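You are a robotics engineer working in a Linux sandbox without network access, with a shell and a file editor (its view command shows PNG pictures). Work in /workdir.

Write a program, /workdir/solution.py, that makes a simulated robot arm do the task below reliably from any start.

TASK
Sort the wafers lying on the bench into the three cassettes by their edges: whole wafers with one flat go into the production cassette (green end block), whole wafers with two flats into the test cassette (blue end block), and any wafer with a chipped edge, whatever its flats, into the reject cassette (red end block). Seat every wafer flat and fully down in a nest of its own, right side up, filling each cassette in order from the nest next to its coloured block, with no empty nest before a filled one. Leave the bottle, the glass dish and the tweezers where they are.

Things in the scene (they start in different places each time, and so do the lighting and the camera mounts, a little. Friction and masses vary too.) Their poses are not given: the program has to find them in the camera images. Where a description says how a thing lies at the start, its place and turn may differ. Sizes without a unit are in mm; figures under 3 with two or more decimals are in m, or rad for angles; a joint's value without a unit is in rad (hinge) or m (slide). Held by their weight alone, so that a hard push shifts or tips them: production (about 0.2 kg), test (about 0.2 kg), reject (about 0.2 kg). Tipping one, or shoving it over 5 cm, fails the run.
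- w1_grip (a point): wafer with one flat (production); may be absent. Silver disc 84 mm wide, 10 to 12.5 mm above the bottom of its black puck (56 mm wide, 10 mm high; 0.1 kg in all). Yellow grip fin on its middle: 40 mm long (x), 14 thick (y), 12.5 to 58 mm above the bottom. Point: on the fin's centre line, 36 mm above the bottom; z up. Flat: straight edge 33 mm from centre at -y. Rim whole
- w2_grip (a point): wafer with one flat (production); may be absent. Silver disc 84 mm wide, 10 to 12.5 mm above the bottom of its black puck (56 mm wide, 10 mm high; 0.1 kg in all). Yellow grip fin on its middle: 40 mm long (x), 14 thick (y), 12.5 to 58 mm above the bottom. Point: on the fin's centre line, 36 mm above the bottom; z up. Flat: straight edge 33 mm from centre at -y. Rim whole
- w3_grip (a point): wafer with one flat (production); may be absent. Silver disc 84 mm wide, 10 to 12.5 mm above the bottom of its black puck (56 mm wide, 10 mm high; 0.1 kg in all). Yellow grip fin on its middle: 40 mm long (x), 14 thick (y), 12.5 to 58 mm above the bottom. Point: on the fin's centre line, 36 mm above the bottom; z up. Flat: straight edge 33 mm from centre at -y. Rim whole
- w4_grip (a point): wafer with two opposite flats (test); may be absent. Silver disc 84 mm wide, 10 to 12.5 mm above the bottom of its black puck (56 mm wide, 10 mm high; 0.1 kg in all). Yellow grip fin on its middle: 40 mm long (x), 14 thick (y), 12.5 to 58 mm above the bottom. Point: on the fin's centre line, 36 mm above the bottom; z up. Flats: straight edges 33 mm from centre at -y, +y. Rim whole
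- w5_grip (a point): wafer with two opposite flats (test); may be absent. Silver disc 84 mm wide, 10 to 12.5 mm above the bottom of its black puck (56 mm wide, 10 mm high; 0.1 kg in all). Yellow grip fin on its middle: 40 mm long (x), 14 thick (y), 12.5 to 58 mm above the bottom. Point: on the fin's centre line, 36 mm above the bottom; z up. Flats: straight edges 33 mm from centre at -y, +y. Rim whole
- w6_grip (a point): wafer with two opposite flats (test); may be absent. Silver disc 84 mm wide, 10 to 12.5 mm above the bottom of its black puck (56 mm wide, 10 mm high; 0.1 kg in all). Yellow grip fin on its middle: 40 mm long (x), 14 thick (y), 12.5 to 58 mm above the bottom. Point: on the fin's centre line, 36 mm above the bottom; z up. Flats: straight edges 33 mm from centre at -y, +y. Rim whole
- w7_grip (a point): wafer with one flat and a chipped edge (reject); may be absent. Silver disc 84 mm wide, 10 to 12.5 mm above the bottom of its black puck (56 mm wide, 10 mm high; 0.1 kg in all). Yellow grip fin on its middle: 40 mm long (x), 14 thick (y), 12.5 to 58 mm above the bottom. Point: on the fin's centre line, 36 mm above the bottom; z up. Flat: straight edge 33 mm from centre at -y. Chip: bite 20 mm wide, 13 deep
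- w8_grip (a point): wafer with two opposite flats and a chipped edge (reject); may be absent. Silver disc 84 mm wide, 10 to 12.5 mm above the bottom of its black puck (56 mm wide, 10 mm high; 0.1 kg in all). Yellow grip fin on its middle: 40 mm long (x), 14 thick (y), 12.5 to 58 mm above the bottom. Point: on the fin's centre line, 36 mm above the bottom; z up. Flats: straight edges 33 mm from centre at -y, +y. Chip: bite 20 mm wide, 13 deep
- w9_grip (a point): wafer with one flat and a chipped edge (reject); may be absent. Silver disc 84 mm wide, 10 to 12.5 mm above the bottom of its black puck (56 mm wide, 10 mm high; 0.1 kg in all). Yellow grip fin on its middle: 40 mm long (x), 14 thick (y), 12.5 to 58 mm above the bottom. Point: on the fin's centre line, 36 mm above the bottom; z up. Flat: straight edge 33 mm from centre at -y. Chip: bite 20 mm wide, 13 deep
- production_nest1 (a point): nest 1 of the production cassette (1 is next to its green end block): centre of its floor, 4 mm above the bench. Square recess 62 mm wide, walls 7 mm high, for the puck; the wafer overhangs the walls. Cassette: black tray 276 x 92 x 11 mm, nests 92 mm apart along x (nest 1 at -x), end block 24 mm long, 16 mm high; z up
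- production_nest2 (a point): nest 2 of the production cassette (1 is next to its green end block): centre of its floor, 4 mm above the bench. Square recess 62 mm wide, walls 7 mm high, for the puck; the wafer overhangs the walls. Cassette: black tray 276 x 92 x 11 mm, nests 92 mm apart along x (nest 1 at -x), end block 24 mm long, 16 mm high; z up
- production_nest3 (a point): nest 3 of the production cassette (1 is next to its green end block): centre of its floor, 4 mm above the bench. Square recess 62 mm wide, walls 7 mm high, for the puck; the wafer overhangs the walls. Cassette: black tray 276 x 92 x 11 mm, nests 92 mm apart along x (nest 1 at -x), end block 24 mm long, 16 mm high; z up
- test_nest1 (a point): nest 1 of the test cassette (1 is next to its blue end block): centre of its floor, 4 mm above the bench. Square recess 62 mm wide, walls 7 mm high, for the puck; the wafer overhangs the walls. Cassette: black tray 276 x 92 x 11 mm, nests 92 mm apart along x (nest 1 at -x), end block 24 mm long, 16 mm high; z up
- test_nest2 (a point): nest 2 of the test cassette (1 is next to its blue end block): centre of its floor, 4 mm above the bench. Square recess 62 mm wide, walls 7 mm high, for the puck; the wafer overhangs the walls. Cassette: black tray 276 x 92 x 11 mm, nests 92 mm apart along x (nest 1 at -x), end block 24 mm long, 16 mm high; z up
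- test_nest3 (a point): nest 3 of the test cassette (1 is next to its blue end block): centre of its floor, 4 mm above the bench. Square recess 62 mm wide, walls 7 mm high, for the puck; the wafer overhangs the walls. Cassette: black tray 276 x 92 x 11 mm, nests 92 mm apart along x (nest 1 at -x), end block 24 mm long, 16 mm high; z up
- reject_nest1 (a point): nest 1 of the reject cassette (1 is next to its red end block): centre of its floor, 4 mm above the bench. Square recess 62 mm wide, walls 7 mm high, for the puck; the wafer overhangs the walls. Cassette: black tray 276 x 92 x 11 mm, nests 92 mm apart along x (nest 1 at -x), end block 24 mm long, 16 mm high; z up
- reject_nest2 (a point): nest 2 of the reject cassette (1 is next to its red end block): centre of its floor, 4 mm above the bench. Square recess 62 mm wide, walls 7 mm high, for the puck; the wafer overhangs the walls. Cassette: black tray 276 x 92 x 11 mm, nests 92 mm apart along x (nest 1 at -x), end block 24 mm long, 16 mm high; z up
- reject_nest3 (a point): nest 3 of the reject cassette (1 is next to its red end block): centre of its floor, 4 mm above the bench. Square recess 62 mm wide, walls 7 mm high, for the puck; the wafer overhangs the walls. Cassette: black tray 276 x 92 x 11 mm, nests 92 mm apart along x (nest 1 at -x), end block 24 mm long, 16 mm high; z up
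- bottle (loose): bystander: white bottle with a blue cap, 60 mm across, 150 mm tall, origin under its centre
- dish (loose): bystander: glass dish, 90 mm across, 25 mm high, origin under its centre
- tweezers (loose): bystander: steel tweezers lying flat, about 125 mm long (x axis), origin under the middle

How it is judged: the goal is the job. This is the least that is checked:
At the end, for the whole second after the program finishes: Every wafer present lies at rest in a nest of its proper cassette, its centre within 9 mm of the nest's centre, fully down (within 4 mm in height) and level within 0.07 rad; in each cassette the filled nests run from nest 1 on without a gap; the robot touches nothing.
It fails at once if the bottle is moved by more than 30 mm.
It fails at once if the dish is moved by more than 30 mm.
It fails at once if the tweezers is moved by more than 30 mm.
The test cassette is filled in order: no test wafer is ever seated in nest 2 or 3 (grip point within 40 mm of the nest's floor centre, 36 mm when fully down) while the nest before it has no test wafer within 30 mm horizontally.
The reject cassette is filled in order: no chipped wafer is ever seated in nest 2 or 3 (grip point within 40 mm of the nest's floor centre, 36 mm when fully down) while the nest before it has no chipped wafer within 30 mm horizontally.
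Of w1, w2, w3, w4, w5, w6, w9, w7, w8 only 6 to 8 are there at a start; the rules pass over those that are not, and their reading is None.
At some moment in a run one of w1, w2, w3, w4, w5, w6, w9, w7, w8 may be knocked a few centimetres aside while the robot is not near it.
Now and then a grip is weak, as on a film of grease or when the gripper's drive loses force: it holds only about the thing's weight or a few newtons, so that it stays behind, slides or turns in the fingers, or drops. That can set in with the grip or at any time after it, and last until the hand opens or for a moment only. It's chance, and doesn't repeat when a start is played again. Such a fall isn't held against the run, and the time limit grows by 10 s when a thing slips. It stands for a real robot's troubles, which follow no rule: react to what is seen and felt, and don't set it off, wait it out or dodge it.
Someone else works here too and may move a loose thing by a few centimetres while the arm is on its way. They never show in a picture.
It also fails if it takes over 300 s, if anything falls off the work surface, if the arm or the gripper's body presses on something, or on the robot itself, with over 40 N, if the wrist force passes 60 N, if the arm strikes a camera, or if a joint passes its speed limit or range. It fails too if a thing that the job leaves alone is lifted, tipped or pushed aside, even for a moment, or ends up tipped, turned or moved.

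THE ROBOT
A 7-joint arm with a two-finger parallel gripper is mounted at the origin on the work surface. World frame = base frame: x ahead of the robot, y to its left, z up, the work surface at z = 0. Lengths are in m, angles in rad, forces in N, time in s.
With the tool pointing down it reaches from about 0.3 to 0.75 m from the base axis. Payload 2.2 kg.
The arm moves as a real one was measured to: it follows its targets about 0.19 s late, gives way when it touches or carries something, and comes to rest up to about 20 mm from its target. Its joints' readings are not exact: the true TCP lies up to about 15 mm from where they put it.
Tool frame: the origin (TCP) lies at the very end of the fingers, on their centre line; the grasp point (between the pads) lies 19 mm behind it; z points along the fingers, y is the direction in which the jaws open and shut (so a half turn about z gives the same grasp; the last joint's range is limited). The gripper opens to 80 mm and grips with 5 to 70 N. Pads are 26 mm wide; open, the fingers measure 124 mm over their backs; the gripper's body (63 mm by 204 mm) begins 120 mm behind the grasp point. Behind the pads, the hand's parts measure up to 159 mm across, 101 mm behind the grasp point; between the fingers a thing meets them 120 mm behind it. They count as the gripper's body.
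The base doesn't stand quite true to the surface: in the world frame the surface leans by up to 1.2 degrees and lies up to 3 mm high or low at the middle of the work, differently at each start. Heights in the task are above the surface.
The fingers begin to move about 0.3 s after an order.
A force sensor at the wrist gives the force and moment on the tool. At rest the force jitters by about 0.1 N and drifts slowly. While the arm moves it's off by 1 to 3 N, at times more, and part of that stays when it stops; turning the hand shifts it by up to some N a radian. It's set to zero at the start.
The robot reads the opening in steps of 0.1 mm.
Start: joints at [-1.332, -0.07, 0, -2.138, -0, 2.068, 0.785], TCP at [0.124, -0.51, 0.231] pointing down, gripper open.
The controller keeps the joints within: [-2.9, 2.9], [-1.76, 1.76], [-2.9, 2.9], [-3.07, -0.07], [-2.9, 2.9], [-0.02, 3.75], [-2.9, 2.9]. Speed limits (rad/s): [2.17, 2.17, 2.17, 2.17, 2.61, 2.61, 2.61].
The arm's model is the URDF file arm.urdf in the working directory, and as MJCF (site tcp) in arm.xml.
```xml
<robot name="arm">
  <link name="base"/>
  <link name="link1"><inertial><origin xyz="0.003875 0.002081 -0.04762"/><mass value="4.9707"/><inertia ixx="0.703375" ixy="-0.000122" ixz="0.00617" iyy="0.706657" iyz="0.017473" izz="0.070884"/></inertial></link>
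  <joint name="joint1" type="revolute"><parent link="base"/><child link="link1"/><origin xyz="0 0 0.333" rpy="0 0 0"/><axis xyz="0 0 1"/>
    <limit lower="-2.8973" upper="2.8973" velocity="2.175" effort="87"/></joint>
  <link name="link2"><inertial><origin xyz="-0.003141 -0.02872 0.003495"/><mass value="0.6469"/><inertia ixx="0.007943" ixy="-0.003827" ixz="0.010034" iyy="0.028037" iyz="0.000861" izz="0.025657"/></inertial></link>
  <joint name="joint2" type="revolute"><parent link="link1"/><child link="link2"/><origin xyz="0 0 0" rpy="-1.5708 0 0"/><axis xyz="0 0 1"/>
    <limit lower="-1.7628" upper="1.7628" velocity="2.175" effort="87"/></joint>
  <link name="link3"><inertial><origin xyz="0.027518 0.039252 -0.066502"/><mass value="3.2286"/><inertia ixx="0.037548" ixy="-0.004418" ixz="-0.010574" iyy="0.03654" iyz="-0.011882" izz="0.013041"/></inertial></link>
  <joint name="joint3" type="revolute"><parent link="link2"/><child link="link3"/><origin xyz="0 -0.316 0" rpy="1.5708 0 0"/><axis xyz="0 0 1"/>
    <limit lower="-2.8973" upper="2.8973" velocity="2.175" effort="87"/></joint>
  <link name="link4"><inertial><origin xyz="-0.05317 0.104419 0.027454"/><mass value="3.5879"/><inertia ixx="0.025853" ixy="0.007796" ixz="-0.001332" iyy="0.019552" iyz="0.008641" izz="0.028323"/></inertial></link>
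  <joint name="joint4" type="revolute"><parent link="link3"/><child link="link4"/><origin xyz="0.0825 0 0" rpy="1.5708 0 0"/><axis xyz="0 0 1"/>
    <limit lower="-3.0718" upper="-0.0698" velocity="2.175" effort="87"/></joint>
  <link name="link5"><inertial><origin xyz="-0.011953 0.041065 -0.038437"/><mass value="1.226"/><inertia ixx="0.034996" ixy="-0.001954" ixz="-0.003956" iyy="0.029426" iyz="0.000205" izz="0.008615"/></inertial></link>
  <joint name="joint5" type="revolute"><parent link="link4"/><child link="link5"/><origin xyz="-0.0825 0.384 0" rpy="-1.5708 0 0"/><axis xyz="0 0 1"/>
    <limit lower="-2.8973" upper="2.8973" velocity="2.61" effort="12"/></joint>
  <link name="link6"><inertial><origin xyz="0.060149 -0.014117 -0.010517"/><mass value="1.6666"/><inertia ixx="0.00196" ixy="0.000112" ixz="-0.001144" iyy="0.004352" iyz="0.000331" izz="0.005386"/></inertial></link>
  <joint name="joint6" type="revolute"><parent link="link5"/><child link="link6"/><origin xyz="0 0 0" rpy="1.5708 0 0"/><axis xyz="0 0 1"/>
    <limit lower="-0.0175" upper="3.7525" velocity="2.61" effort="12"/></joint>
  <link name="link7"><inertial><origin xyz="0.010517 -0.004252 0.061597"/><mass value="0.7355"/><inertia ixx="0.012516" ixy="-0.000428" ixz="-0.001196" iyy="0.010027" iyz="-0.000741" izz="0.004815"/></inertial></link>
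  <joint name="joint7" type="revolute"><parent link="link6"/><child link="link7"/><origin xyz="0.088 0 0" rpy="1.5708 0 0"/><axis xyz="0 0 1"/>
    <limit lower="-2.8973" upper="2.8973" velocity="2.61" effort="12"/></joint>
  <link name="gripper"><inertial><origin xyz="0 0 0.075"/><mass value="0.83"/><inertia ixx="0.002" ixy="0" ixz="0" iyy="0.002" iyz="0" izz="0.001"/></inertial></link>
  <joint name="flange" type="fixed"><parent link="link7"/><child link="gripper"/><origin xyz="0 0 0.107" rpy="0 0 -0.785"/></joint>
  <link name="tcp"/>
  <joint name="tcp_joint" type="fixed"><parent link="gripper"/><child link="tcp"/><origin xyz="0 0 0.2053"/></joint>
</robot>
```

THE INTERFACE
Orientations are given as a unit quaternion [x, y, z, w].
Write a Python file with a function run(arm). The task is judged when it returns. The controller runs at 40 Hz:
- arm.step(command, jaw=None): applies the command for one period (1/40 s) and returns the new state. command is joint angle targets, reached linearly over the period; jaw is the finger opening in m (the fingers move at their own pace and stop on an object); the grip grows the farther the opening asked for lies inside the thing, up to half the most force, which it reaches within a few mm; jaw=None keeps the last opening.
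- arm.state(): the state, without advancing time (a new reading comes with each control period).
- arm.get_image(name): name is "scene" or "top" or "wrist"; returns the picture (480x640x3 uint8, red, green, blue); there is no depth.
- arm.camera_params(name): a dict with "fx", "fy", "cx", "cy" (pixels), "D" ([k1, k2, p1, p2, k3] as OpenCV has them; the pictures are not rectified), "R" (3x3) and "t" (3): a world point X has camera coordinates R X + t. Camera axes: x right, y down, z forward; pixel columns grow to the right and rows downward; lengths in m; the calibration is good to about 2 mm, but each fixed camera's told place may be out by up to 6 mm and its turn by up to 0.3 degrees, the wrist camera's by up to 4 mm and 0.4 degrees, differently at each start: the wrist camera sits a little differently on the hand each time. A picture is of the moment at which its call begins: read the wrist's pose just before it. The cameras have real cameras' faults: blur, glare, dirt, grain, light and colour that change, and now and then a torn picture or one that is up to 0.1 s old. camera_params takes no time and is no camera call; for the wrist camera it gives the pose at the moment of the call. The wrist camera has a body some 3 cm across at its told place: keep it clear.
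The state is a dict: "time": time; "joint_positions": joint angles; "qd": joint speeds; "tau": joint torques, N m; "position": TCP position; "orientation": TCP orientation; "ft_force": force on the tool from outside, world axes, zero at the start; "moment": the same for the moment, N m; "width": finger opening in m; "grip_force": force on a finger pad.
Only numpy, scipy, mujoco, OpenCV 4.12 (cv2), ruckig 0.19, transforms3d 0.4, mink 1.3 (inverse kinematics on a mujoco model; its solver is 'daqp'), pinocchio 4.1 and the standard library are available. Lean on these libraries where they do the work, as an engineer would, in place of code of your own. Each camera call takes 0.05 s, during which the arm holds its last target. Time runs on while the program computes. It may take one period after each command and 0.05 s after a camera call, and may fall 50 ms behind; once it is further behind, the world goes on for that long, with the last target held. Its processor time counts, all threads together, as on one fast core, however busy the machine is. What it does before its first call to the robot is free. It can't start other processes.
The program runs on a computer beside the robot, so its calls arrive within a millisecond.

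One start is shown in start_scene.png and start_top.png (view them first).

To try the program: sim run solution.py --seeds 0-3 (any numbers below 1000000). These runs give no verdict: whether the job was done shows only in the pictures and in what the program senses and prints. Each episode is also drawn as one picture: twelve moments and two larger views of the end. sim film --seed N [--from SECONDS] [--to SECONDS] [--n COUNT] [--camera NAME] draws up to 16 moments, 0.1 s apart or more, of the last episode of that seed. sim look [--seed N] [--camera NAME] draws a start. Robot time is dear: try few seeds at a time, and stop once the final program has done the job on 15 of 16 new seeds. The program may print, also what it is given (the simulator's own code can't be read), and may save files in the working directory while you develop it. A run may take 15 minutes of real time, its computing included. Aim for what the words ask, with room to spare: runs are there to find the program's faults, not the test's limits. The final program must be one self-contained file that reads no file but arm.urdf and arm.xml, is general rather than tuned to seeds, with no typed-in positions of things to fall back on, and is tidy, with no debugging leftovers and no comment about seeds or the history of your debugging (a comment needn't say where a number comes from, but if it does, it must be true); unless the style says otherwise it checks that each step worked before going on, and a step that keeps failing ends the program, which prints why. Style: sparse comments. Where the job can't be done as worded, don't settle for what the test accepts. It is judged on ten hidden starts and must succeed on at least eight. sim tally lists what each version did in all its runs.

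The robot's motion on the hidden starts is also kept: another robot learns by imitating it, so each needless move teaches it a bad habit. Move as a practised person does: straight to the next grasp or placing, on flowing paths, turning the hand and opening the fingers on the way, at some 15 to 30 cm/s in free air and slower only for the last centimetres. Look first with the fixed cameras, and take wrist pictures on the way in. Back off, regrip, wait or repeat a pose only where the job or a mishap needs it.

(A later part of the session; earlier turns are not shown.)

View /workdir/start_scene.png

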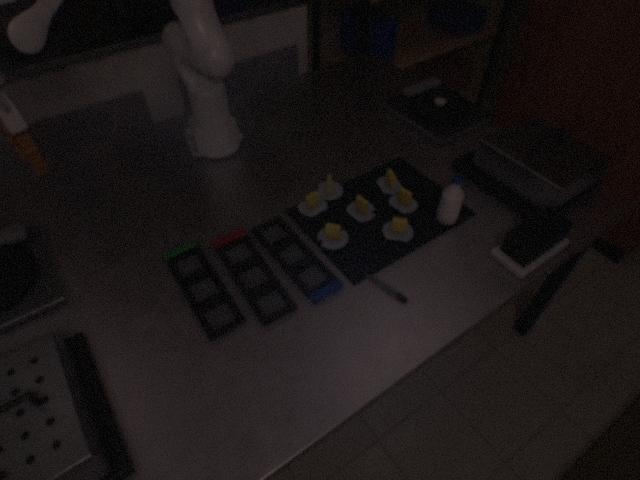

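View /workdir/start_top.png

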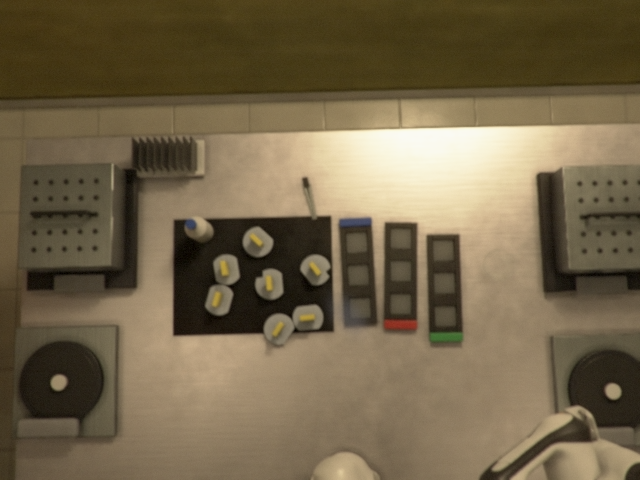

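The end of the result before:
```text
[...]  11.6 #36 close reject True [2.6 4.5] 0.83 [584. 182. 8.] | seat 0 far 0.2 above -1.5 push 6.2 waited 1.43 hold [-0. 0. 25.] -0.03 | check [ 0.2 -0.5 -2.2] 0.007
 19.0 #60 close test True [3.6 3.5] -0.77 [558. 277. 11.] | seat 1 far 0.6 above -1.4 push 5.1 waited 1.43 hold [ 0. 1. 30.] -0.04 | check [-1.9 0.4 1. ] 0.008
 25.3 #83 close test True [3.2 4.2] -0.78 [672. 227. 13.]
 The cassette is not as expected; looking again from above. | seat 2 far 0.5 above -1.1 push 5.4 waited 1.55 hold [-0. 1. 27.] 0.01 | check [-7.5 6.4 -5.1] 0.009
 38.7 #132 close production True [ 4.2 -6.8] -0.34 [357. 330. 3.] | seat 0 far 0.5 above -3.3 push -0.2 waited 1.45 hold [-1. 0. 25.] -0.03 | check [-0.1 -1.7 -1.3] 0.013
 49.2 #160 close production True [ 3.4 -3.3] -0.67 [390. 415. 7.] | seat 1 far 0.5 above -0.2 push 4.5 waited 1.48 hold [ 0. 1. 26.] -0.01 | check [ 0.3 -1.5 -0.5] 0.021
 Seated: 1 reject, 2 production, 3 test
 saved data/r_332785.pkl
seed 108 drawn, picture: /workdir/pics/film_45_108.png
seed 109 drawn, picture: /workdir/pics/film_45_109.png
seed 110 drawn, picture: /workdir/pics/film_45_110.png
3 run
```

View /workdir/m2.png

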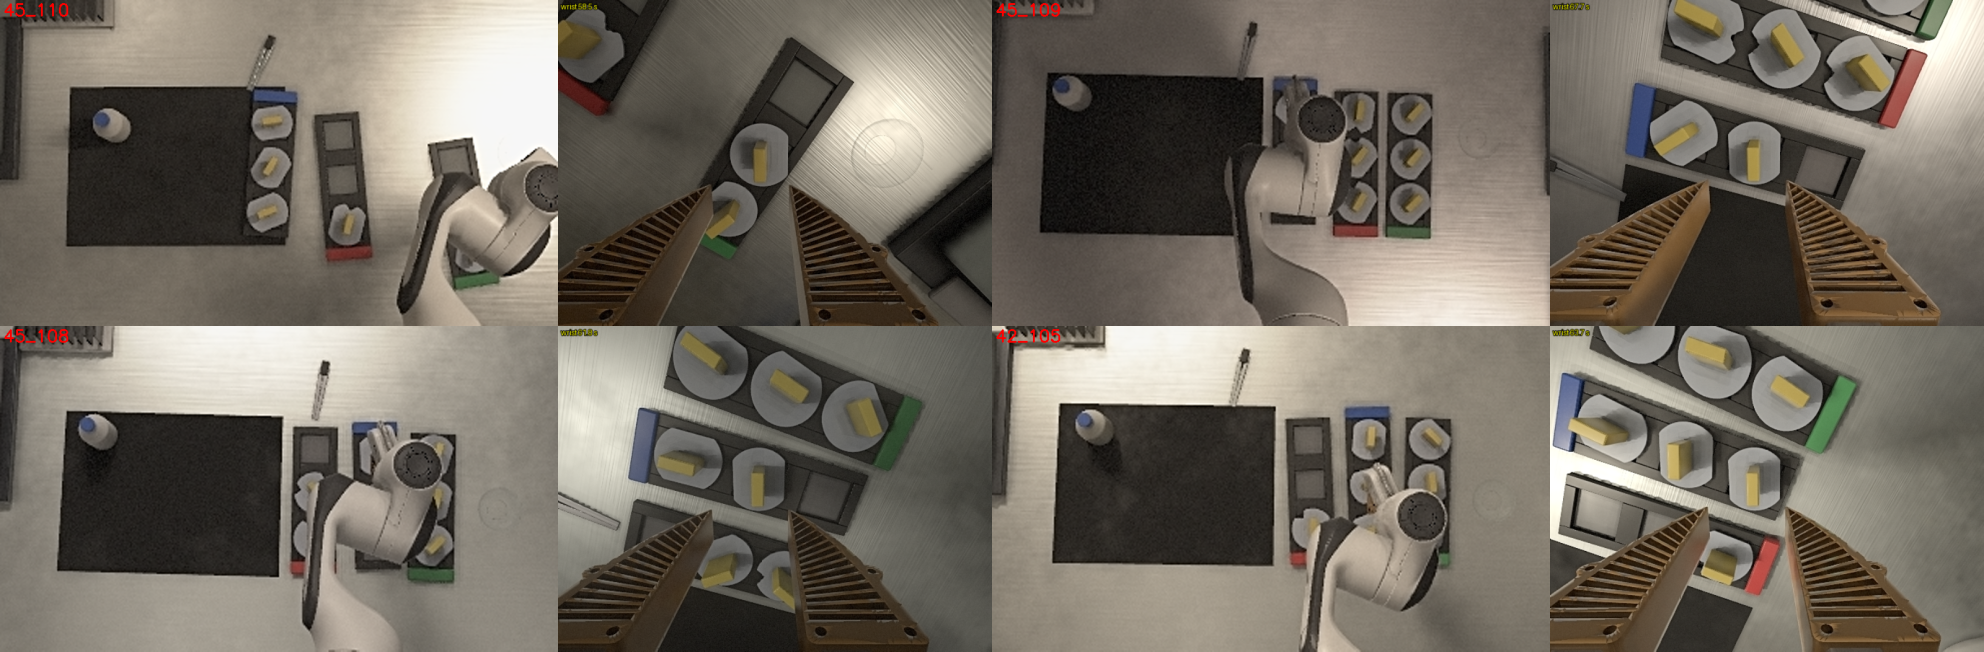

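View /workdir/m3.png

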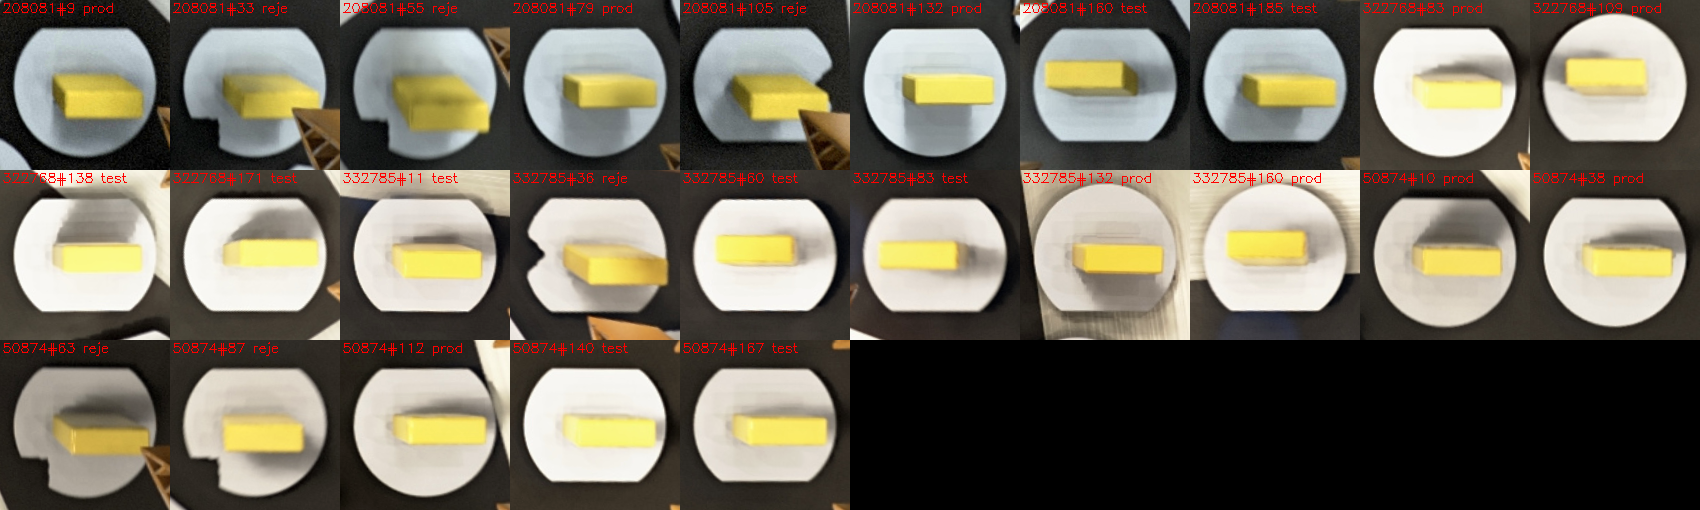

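```bash
cd /workdir && python3 show.py 332785 15:28| cut -c1-170; python3 show.py 332785 64:126 | cut -c1-170; python3 show.py 322768 158:172| cut -c1-120; python3 show.py 332785 91 92 93 97 113 115; cp m.png m3.png; python3 mot.py 322768 44 64
```

View /workdir/m3.png

View /workdir/m2.png

```text
15 5.40 H 0.86 [-0.46 -0.21 25.26] [0.01 0.  ] w 12.3 g 35 None None far 282.2 above -4.0
16 5.78 H 0.85 [-0.53 -0.03 25.41] [0.02 0.  ] w 12.1 g 35 None None far 282.2 above 7.2
17 6.15 H 0.84 [-0.54  0.04 25.42] [0.02 0.  ] w 12.1 g 35 None None far 263.2 above 72.6
18 6.53 H 0.77 [-0.5   0.08 25.41] [0.02 0.  ] w 12.1 g 35 None None far 191.8 above 88.3
19 6.80 H 0.71 [-0.43  0.11 25.46] [0.02 0.  ] w 12.1 g 35 [558.32  49.84   8.32] [-1.61  0.07] 173.8 met 0.93 1.05 far 147.0 above 86.1
20 7.00 H 0.84 [-0.43  0.13 25.39] [0.02 0.  ] w 12.1 g 35 [558.22  49.13   7.79] [-1.71  0.14] 173.7 met 0.91 0.85 far 106.9 above 79.2
21 7.20 H 0.83 [-0.48  0.15 25.36] [0.02 0.01] w 12.1 g 35 [558.21  48.85   7.27] [-1.76  0.17] 173.7 met 0.93 0.8 far 59.6 above 80.2
22 7.40 H 0.84 [-0.52  0.16 25.39] [0.02 0.01] w 12.1 g 35 [558.1   48.77   6.72] [-1.78  0.31] 173.7 met 0.96 0.63 far 18.5 above 80.1
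23 7.60 H 0.85 [-0.55  0.18 25.42] [0.02 0.01] w 12.1 g 35 [558.01  48.69   6.43] [-1.78  0.4 ] 173.7 met 0.96 0.29 far 1.5 above 65.0
24 7.80 H 0.85 [-0.59  0.19 25.44] [0.02 0.01] w 12.1 g 35 [557.88  48.89   6.36] [-1.77  0.44] 173.7 met 0.95 0.29 far 0.6 above 35.3
64 19.52 H 0.88 [ 0.22  1.37 25.99] [ 0. -0.] w 12.3 g 36 None None far 228.3 above -0.4
65 19.90 H 0.88 [ 0.24  1.22 25.94] [ 0. -0.] w 12.1 g 35 None None far 228.7 above 10.3
66 20.27 H 0.88 [ 0.23  1.15 26.02] [ 0. -0.] w 12.1 g 35 None None far 215.3 above 76.3
67 20.60 H 0.86 [ 0.22  1.06 26.14] [ 0. -0.] w 12.1 g 35 [560.47  45.42   7.81] [-1.75  0.41] 173.8 met 0.73 1.95 far 144.1 above 90.7
68 20.80 H 0.83 [ 0.24  0.99 26.23] [ 0. -0.] w 12.1 g 35 [560.86  44.76   7.2 ] [-1.77  0.28] 173.8 met 0.77 1.53 far 96.6 above 88.0
69 21.00 H 0.76 [ 0.27  0.94 26.33] [ 0. -0.] w 12.1 g 35 [561.23  44.38   6.47] [-1.77  0.17] 173.7 met 0.70 1.04 far 50.8 above 88.5
70 21.20 H 0.79 [ 0.43  0.71 29.28] [-0.03 -0.  ] w 12.1 g 35 [561.45  44.23   6.27] [-1.73  0.11] 173.7 met 0.95 0.67 far 14.8 above 89.6
71 21.40 H 0.79 [ 0.41  0.75 29.83] [-0.03 -0.01] w 12.1 g 35 [561.55  44.4    6.2 ] [-1.64  0.06] 173.8 met 0.91 0.32 far 1.8 above 71.8
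72 21.60 H 0.85 [ 0.45  0.75 29.75] [-0.04 -0.01] w 12.1 g 35 [561.56  44.65   6.2 ] [-1.57  0.01] 173.8 met 0.93 0.29 far 2.1 above 42.5
77 23.73 W rel [-100. -163.  106.] [672.79 225.9   10.85] [-0.67 -0.31] 110.3 met 0.97 [0.   0.47] -0.49 False
78 23.93 W rel [ -73. -123.  117.] [672.71 225.9   10.87] [-1.24 -0.41] 110.2 met 0.91 [0.   0.86] 0.40 True
79 24.12 W rel [-38. -74. 116.] [672.44 225.9   12.01] [-1.47 -0.36] 110.1 met 0.93 [0.3  1.25] -0.59 False
80 24.32 W rel [-14. -28. 113.] [672.55 226.52  13.33] [-1.68 -0.41] 110.0 met 0.94 [0.8  1.76] -0.69 True
81 24.52 W rel [ -7.  -3. 110.] [672.51 226.71  13.02] [-1.62 -0.42] 110.0 met 0.94 [1.51 2.48] -0.75 True
82 24.73 W rel [-5. -0. 96.] [672.31 226.78  12.26] [-1.62 -0.42] 110.0 met 0.96 [2.34 3.33] -0.78 True
83 24.93 W rel [-1.  0. 69.] [672.13 226.98  12.34] [-1.61 -0.39] 110.0 met 0.98 [3.2 4.2] -0.78 True
87 25.85 H 0.93 [-0.14  1.23 26.  ] [ 0.01 -0.  ] w 12.3 g 35 None None far 265.2 above 5.0
88 26.23 H 0.95 [-0.12  1.08 26.  ] [ 0.01 -0.  ] w 12.1 g 35 None None far 267.4 above 15.4
89 26.60 H 0.96 [-0.13  0.98 26.14] [ 0.01 -0.  ] w 12.1 g 35 None None far 246.0 above 82.7
90 26.98 H 0.91 [-0.14  0.91 26.16] [ 0.01 -0.  ] w 12.1 g 35 None None far 153.5 above 96.2
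91 27.18 H 0.90 [-0.12  0.88 26.07] [ 0.01 -0.  ] w 12.1 g 35 [540.81  48.54   4.73] [-1.25 -0.05] 174.2 met 0.31 None far 114.9 above 93.6
92 27.38 H 0.85 [-0.1   0.87 26.05] [ 0.01 -0.  ] w 12.1 g 35 [541.38  50.41   4.08] [-1.42 -0.07] 173.8 met 0.48 None far 80.8 above 94.4
93 27.57 H 0.79 [-0.14  0.86 26.03] [ 0.02 -0.  ] w 12.1 g 35 [541.94  50.33   3.45] [-1.41 -0.06] 173.9 met 0.54 None far 42.7 above 95.5
94 27.77 H 0.62 [-0.18  0.86 26.02] [ 0.02 -0.  ] w 12.1 g 35 [542.45  50.7    1.67] [-1.36 -0.13] 173.9 met 0.46 None far 27.0 above 95.1
95 27.98 H 0.71 [-0.21  0.85 26.03] [ 0.02 -0.  ] w 12.1 g 35 [542.55  50.59   1.69] [-1.38 -0.12] 173.8 met 0.46 None far 29.4 above 94.7
96 28.18 H 0.71 [-0.23  0.85 26.04] [ 0.02 -0.  ] w 12.1 g 35 [542.54  50.62   1.75] [-1.38 -0.12] 173.8 met 0.46 None far 29.5 above 94.8
97 28.38 H 0.71 [-0.25  0.85 26.06] [ 0.02 -0.  ] w 12.1 g 35 [542.61  50.67   1.64] [-1.38 -0.11] 173.8 met 0.44 None far 29.6 above 95.1
98 28.57 H 0.73 [-0.28  0.84 26.07] [ 0.02 -0.  ] w 12.1 g 35 [542.59  50.63   1.69] [-1.37 -0.11] 173.8 met 0.47 None far 29.7 above 95.4
99 28.77 H 0.73 [-0.3   0.84 26.06] [ 0.02 -0.  ] w 12.1 g 35 [542.6   50.68   1.63] [-1.38 -0.11] 173.8 met 0.45 None far 29.8 above 95.3
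100 28.98 H 0.72 [-0.33  0.84 26.03] [ 0.02 -0.  ] w 12.1 g 35 [542.54  50.67   1.64] [-1.37 -0.11] 173.8 met 0.44 None far 29.9 above 95.1
101 29.18 H 0.73 [-0.35  0.83 26.01] [ 0.02 -0.  ] w 12.1 g 35 [542.56  50.61   1.6 ] [-1.38 -0.11] 173.8 met 0.44 None far 30.0 above 95.1
102 29.38 H 0.73 [-0.37  0.83 25.99] [ 0.02 -0.  ] w 12.1 g 35 [542.57  50.64   1.63] [-1.37 -0.11] 173.8 met 0.45 None far 30.0 above 95.1
103 29.57 H 0.73 [-0.39  0.83 25.97] [ 0.02 -0.  ] w 12.1 g 35 [542.56  50.64   1.64] [-1.38 -0.11] 173.8 met 0.45 None far 30.0 above 95.1
107 31.68 H 0.85 [-0.22  0.83 26.28] [ 0.01 -0.  ] w 12.1 g 35 None None far 269.7 above 163.1
108 32.05 H 0.87 [-0.1   0.83 26.54] [ 0.01 -0.  ] w 12.1 g 35 None None far 258.4 above 153.7
109 32.42 H 0.57 [-0.03  0.82 26.58] [ 0.01 -0.  ] w 12.1 g 35 None None far 175.3 above 129.2
110 32.62 H 0.85 [ 0.    0.81 26.7 ] [ 0.01 -0.  ] w 12.1 g 35 [543.23  43.44  17.58] [-0.23  0.  ] 173.6 met 0.46 None far 119.7 above 116.2
111 32.83 H 0.64 [-0.02  0.81 26.7 ] [ 0.01 -0.  ] w 12.1 g 35 [560.51  42.06   7.97] [-0.99  0.08] 173.7 met 0.92 1.15 far 68.5 above 106.6
112 33.02 H 0.68 [-0.04  0.82 26.75] [ 0.01 -0.  ] w 12.1 g 35 [560.53  42.41   7.95] [-1.02  0.01] 173.7 met 0.93 0.61 far 33.2 above 100.2
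113 33.23 H 0.67 [-0.1   0.82 26.7 ] [ 0.01 -0.  ] w 12.1 g 35 [560.46  42.8    7.65] [-1.05 -0.04] 173.7 met 0.84 0.43 far 20.2 above 88.4
114 33.42 H 0.86 [-0.08  0.83 26.67] [ 0.01 -0.  ] w 12.1 g 35 [560.49  42.97   7.56] [-1.08 -0.09] 173.7 met 0.71 0.57 far 5.2 above 59.3
115 33.62 H 0.87 [-0.09  0.83 26.65] [ 0.01 -0.  ] w 12.1 g 35 [560.6   43.17   7.59] [-1.09 -0.1 ] 173.7 met 0.57 0.72 far 0.3 above 31.6
116 33.83 H 0.85 [-0.1   0.82 26.59] [ 0.01 -0.  ] w 12.1 g 35 [560.54  43.23   7.35] [-1.08 -0.11] 173.7 met 0.52 0.72 far 0.1 above 23.1
121 36.27 W rel [  67. -183.  120.] [362.31 321.49   8.06] [-0.13 -0.08] 171.0 met 0.59 [0. 0.] -1.00 False
122 36.48 W rel [  55. -154.  126.] [360.24 324.4    2.14] [-0.37 -0.33] 171.5 met 0.76 [ 0.25 -0.42] -0.20 False
123 36.67 W rel [  41. -124.  126.] [359.56 325.96   2.28] [-0.6  -0.86] 171.6 met 0.69 [ 0.48 -0.83] -0.23 False
124 36.88 W rel [ 25. -92. 126.] [359.05 327.     2.62] [-0.65 -1.02] 171.8 met 0.63 [ 0.77 -1.23] -0.26 False
125 37.08 W rel [ 10. -59. 125.] [358.54 328.18   2.92] [-0.69 -1.04] 171.9 met 0.77 [ 1.05 -1.68] -0.26 False
158 52.12 W rel [  25. -196.  118.] [466.88 412.58   7.79] [-0.15 -0.03] -152.5 met 0.75 [0. 0.] -0.05 False
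159 52.33 W rel [  16. -143.  117.] [467.22 408.64   7.99] [ 0.08 -0.06] -170.5 met 0.56 [0. 0.] -0.05 False
160 52.52 W rel [  11. -102.  119.] [466.15 406.37   6.52] [-0.08 -0.11] -151.2 met 0.64 [0. 0.] -0.05 False
161 52.73 W rel [  2. -77. 112.] [469.19 402.16  13.15] [-0.07 -0.01] 147.5 met 0.96 [0. 0.] -0.05 False
162 52.92 W rel [ -4. -60. 113.] [469.91 402.83  12.78] [-0.18 -0.26] 144.4 met 0.91 [0.65 0.5 ] -0.60 False
163 53.12 W rel [-10. -44. 113.] [470.84 403.34  12.73] [-0.31 -0.61] 146.8 met 0.96 [1.34 1.15] -0.59 False
164 53.33 W rel [-12. -34. 113.] [471.53 403.85  12.59] [-0.1  -0.49] 146.9 met 0.98 [2.13 1.89] -0.62 False
165 53.52 W rel [-14. -28. 113.] [471.68 404.08  12.29] [-0.03 -0.44] 146.9 met 0.98 [2.92 2.65] -0.63 True
166 53.73 W rel [-14. -22. 113.] [471.57 404.11  12.17] [ 0.01 -0.41] 146.8 met 0.98 [3.74 3.44] -0.76 True
167 53.92 W rel [-11. -18. 113.] [470.99 403.99  12.19] [ 0.06 -0.35] 146.9 met 0.98 [4.57 4.23] -0.76 True
168 54.12 W rel [ -7. -13. 113.] [469.99 403.91  12.23] [ 0.05 -0.34] 146.9 met 0.97 [5.38 4.97] -0.76 True
169 54.33 W rel [ -4.  -9. 111.] [468.9  404.05  12.09] [-0.01 -0.37] 146.9 met 0.94 [6.23 5.73] -0.76 True
170 54.52 W rel [-2. -6. 90.] [468.07 404.49  11.96] [-0.06 -0.39] 146.9 met 0.98 [7.07 6.51] -0.76 True
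171 54.73 W rel [-0. -2. 62.] [467.66 404.78  11.68] [-0.05 -0.42] 146.9 met 0.97 [7.91 7.26] -0.76 True
```

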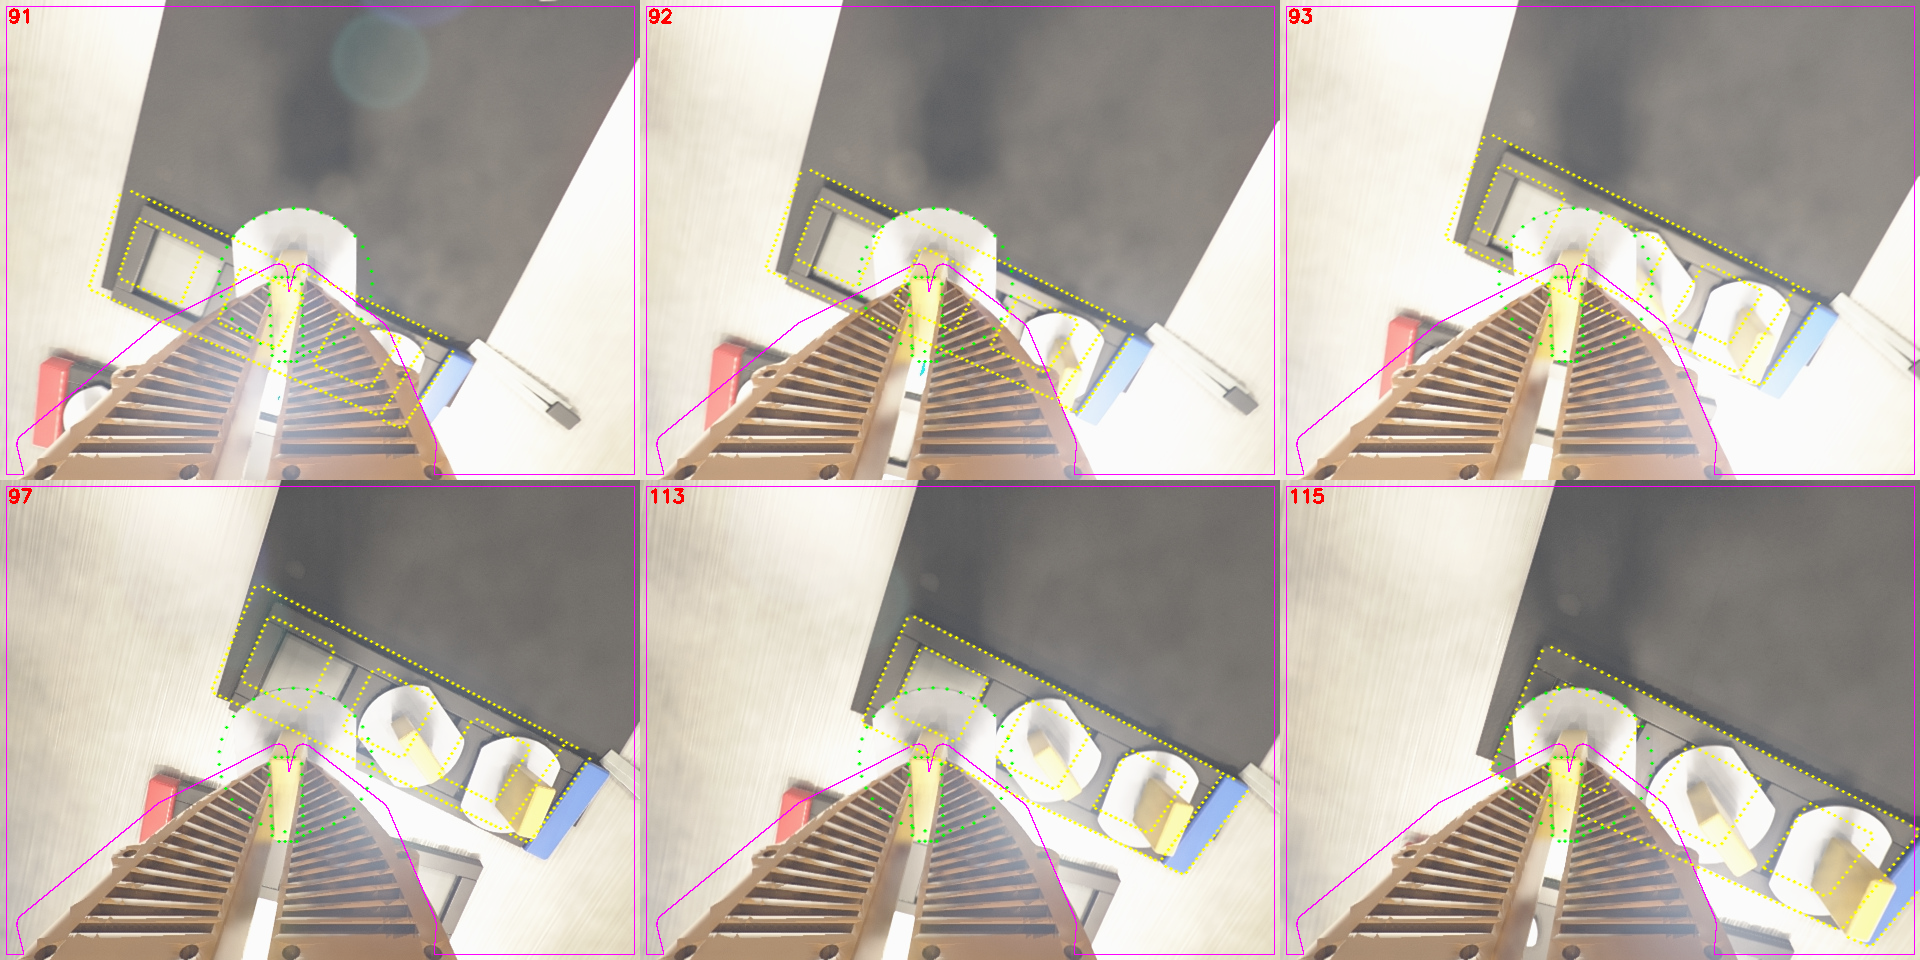

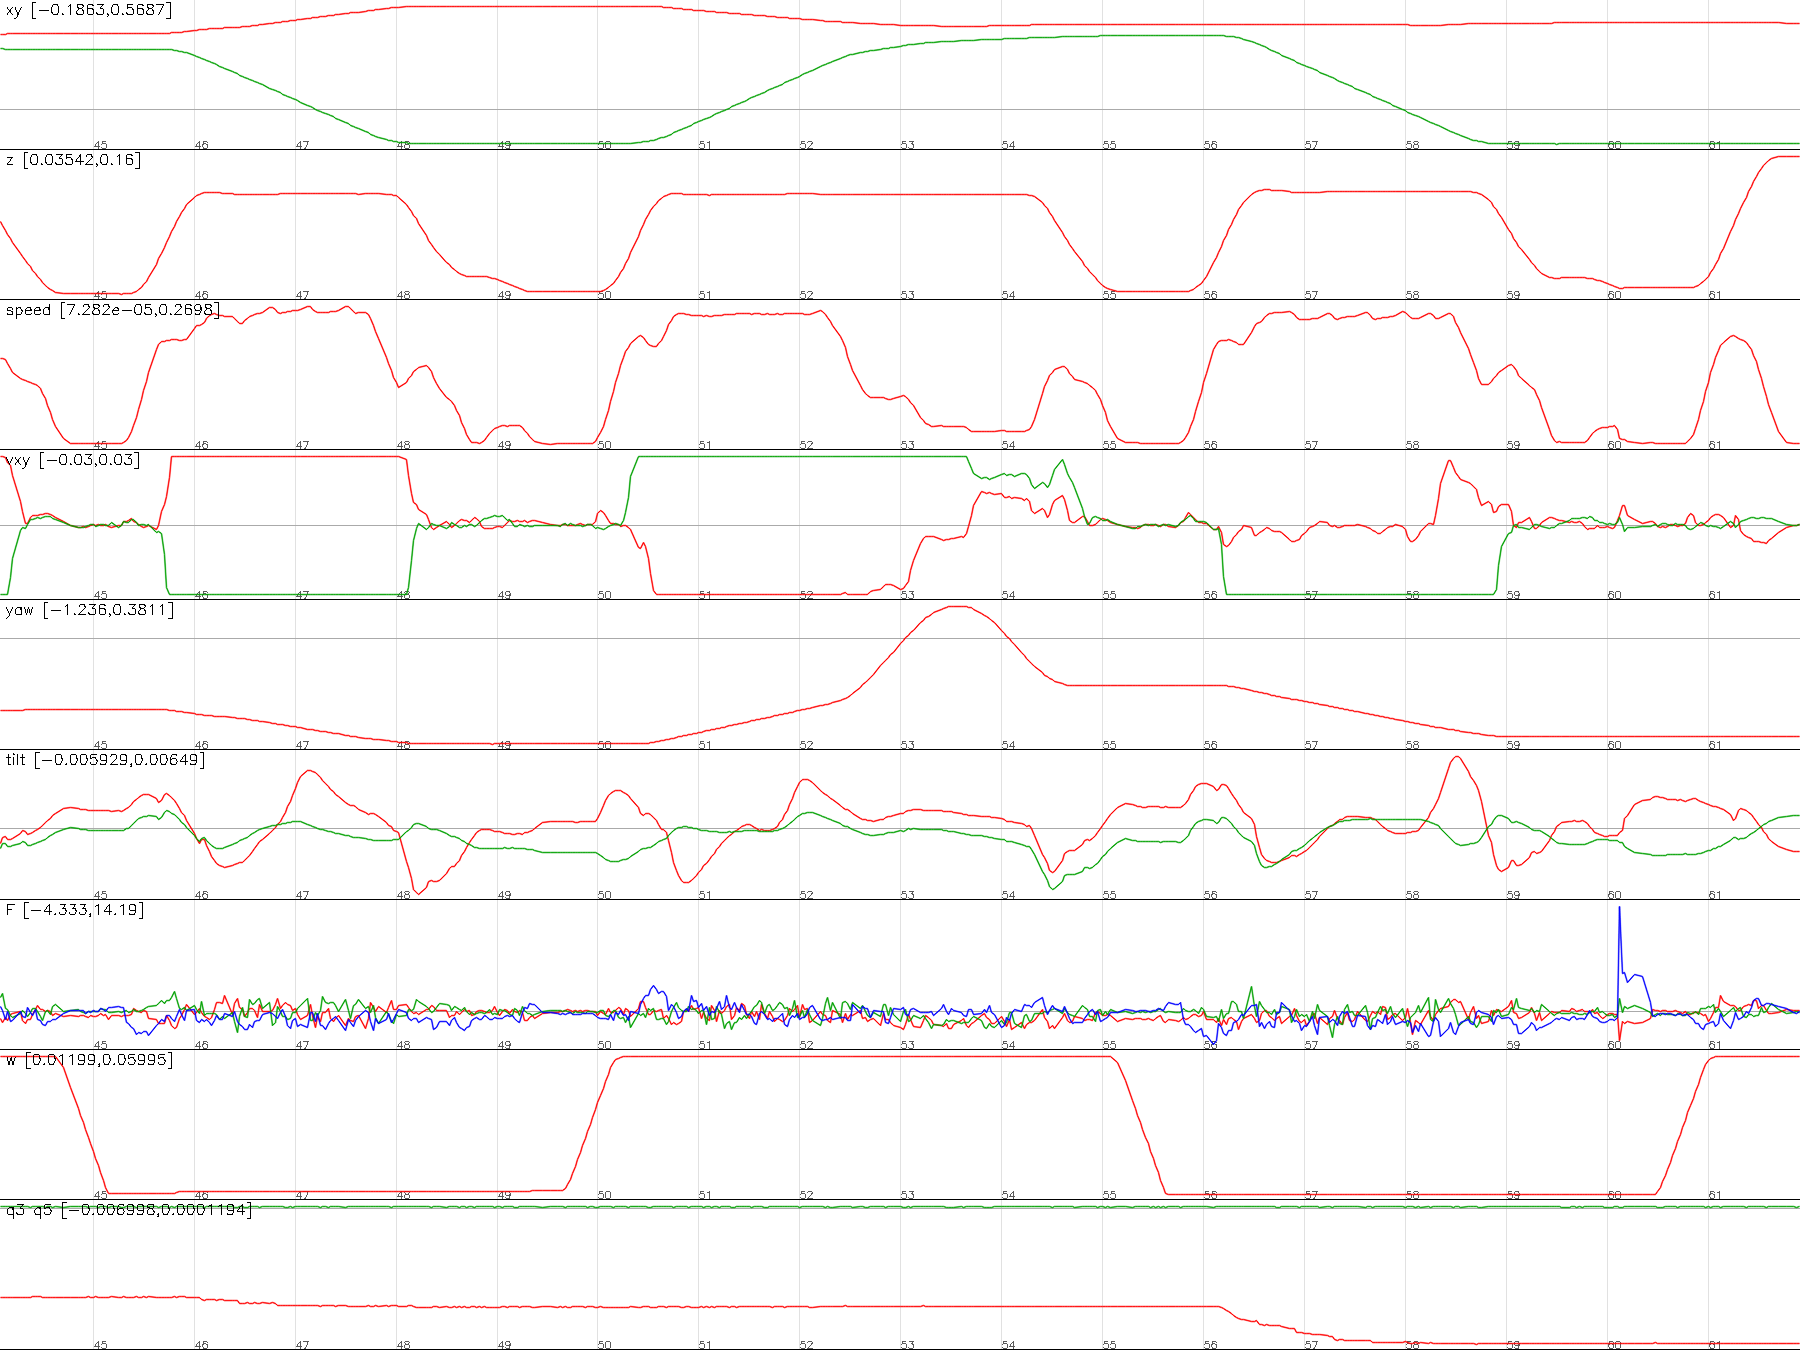

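```bash
cd /workdir && cat > e9.py <<'E'
from ed import *
edit('e_vision.py',
('''    template[row, col] = -edges.polarity[:, None] * edges.out[:, :2]
''','''    template[row, col] = -np.where(edges.polarity > 0, 2, edges.polarity)[:, None] * edges.out[:, :2]
'''),
('''        fits = []
        while len(fits) < 2 and not any(fit[0] > 0.68 for fit in fits):
            shift = shifts[np.argmax(match)]
            match[np.linalg.norm(shifts - shift, axis=1) < 0.009] = -np.inf
''','''        best = shifts[np.argmax(match)]
        second = shifts[np.argmax(np.where(np.linalg.norm(shifts - best, axis=1) < 0.009, -np.inf, match))]
        unmoved = [np.zeros(3)] if np.linalg.norm([best, second], axis=1).min() > 0.005 else []
        fits = []
        for shift in [best, *unmoved, second]:
'''),
('''        return fits[-1] if fits[-1][0] > fits[0][0] + 0.1 else fits[0]
''','''            if fits[-1][0] > (0.8 if np.linalg.norm(shift) > 0.011 else 0.68):
                break
        return max(fits, key=lambda fit: fit[0] + 0.08 * (fit is fits[0]))
'''),
('''            if met > (0.65 if self.upset else 0.55) and has_fin''','''            surprising = abs(turn) > 0.3 and apart(view.tcp, start.p) > 0.09
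            if met > (0.85 if surprising else 0.65 if self.upset else 0.55) and has_fin'''))
s=open('t9.py').read()
s=s.replace("a=fr[0][1];c=Cassette(0)","a=fr[-1][1];c=Cassette(0)").replace("af<35 or not all(x[-1,13] for x in runs) or h[-1,14]","max(x[:,14].max() for x in runs)>2").replace("if spread>1.5 or h[-1,14]:","if len(sys.argv)>1 and (spread>2.5 or h[:,14].max()>2):").replace("miss %d'%(ang,h[-1,14])","miss %s'%(ang,[int(x[:,14].max()) for x in runs])").replace("S=np.array(S);print","#")
open('t9.py','w').write(s)
E
python3 e9.py; export OMP_NUM_THREADS=1 OPENBLAS_NUM_THREADS=1; python3 t9.py v
```

```text
data/r_332785.pkl 2 spread 0.4 dv 0.5 anchored at 115 [1, 1, 1, 1] ang 1.8 miss [3, 1, 1, 1]
[[ 91.   114.87  93.56   1.56   3.5    3.09 -19.8    4.63  -2.9    0.66   0.98   0.     0.65   1.     0.     1.14]
 [ 92.    80.77  94.41   1.31   3.44   3.17 -19.18   7.1   -3.83   0.51   0.71   0.     0.62   1.     0.     1.  ]
 [ 93.    42.71  95.46   1.09   3.07   3.16 -18.63   6.92  -4.44   0.4    0.47   0.     0.64   1.     0.     1.02]
 [ 94.    27.    95.14   0.52   0.91   2.6  -18.13   7.2   -6.12   0.67   0.98   0.     0.58   1.     0.     0.72]
 [ 95.    29.37  94.74   0.11  -0.07   2.27 -18.02   7.22  -6.13   0.83   0.97   0.     0.92   1.     0.     0.39]
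 [ 96.    29.45  94.8    0.07  -0.25   2.16 -18.03   7.23  -6.07   0.86   0.97   0.     0.92   1.     0.     0.3 ]
 [ 97.    29.58  95.07   0.06  -0.3    2.08 -17.95   7.29  -6.18   0.85   0.98   0.     0.93   1.     0.     0.27]
 [ 98.    29.71  95.37   0.05  -0.33   2.01 -17.98   7.25  -6.12   0.85   0.98   0.     0.93   1.     0.     0.26]
 [ 99.    29.83  95.33   0.04  -0.36   1.93 -17.96   7.32  -6.19   0.85   0.97   0.     0.93   1.     0.     0.26]
 [100.    29.92  95.09   0.03  -0.44   1.86 -18.02   7.3   -6.18   0.85   0.97   0.     0.92   1.     0.     0.26]
 [101.    29.97  95.06   0.02  -0.49   1.8  -18.     7.25  -6.22   0.85   0.97   0.     0.91   1.     0.     0.26]
 [102.    30.01  95.09   0.01  -0.52   1.74 -17.99   7.29  -6.18   0.85   0.97   0.     0.91   1.     0.     0.26]
 [103.    30.02  95.1    0.01  -0.53   1.69 -18.     7.3   -6.18   0.85   0.97   0.     0.91   1.     0.     0.25]
 [110.   119.75 116.22  -0.12  -1.25   1.27 -17.24   0.47  11.57   0.9    0.98   0.     0.91   1.     0.     0.94]
 [111.    68.54 106.57  -0.08  -1.23   0.94  -0.01  -1.03   0.74   0.88   0.95   0.     0.92   1.     0.     0.83]
 [112.    33.22 100.24  -0.06  -0.84   0.98  -0.    -0.77   0.69   0.84   0.97   0.     0.91   1.     0.     0.57]
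 [113.    20.24  88.38  -0.07  -0.53   0.94  -0.07  -0.39   0.33   0.82   0.82   0.     0.9    1.     0.     0.42]
 [114.     5.16  59.25  -0.07  -0.53   0.94  -0.04  -0.2    0.21   0.58   0.19   0.     0.57   1.     1.     0.42]
 [115.     0.31  31.61  -0.07  -0.53   0.94   0.06  -0.05   0.24   0.53   0.     0.     0.56   1.     2.     0.42]
 [116.     0.13  23.06  -0.07  -0.53   0.94   0.     0.     0.     0.57   0.     0.     0.54   1.     3.     0.42]]
data/old/r_100403.pkl 1 spread 0.1 dv 0.1 anchored at 13 [1, 1, 1, 1] ang 2.7 miss [0, 0, 0, 3]
data/old/r_100403.pkl 2 spread 2.0 dv 2.9 anchored at -1 [0, 0, 0, 0] ang 2.9 miss [0, 0, 0, 0]
data/old/r_116192.pkl 2 spread 0.0 dv 2.5 anchored at 150 [1, 1, 1, 1] ang 0.7 miss [2, 2, 2, 2]
data/old/r_315539.pkl 0 spread 0.2 dv 1.4 anchored at 17 [1, 1, 1, 1] ang 2.8 miss [0, 0, 0, 3]
data/old/r_315539.pkl 2 spread 2.0 dv 0.4 anchored at 131 [1, 1, 1, 1] ang 2.7 miss [0, 0, 0, 0]
data/old/r_86668.pkl 2 spread 1.8 dv 0.4 anchored at -1 [0, 0, 0, 0] ang 2.9 miss [2, 2, 3, 2]
data/old/r_230994.pkl 2 spread 0.2 dv 1.8 anchored at 127 [1, 1, 1, 1] ang 1.4 miss [0, 0, 0, 0]
data/old/r_269272.pkl 2 spread 0.5 dv 1.7 anchored at 103 [1, 1, 1, 1] ang 0.8 miss [0, 1, 0, 0]
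data/old/r_322768.pkl 2 spread 0.1 dv 4.9 anchored at 147 [1, 1, 1, 1] ang 0.6 miss [0, 0, 0, 0]
data/old/r_46659.pkl 2 spread 0.1 dv 1.5 anchored at 133 [1, 1, 1, 1] ang 1.2 miss [0, 0, 0, 0]
130
[[  0.02   0.01  14.71   0.    29.04  32.07   0.     0.56]
 [  0.08   0.07 133.72   0.    34.12  39.76   0.     1.88]
 [  0.38   0.61 148.41   0.    37.48  48.57   0.1    2.88]
 [  1.91   2.74 149.73   2.    42.41  55.8    2.     3.04]]
```

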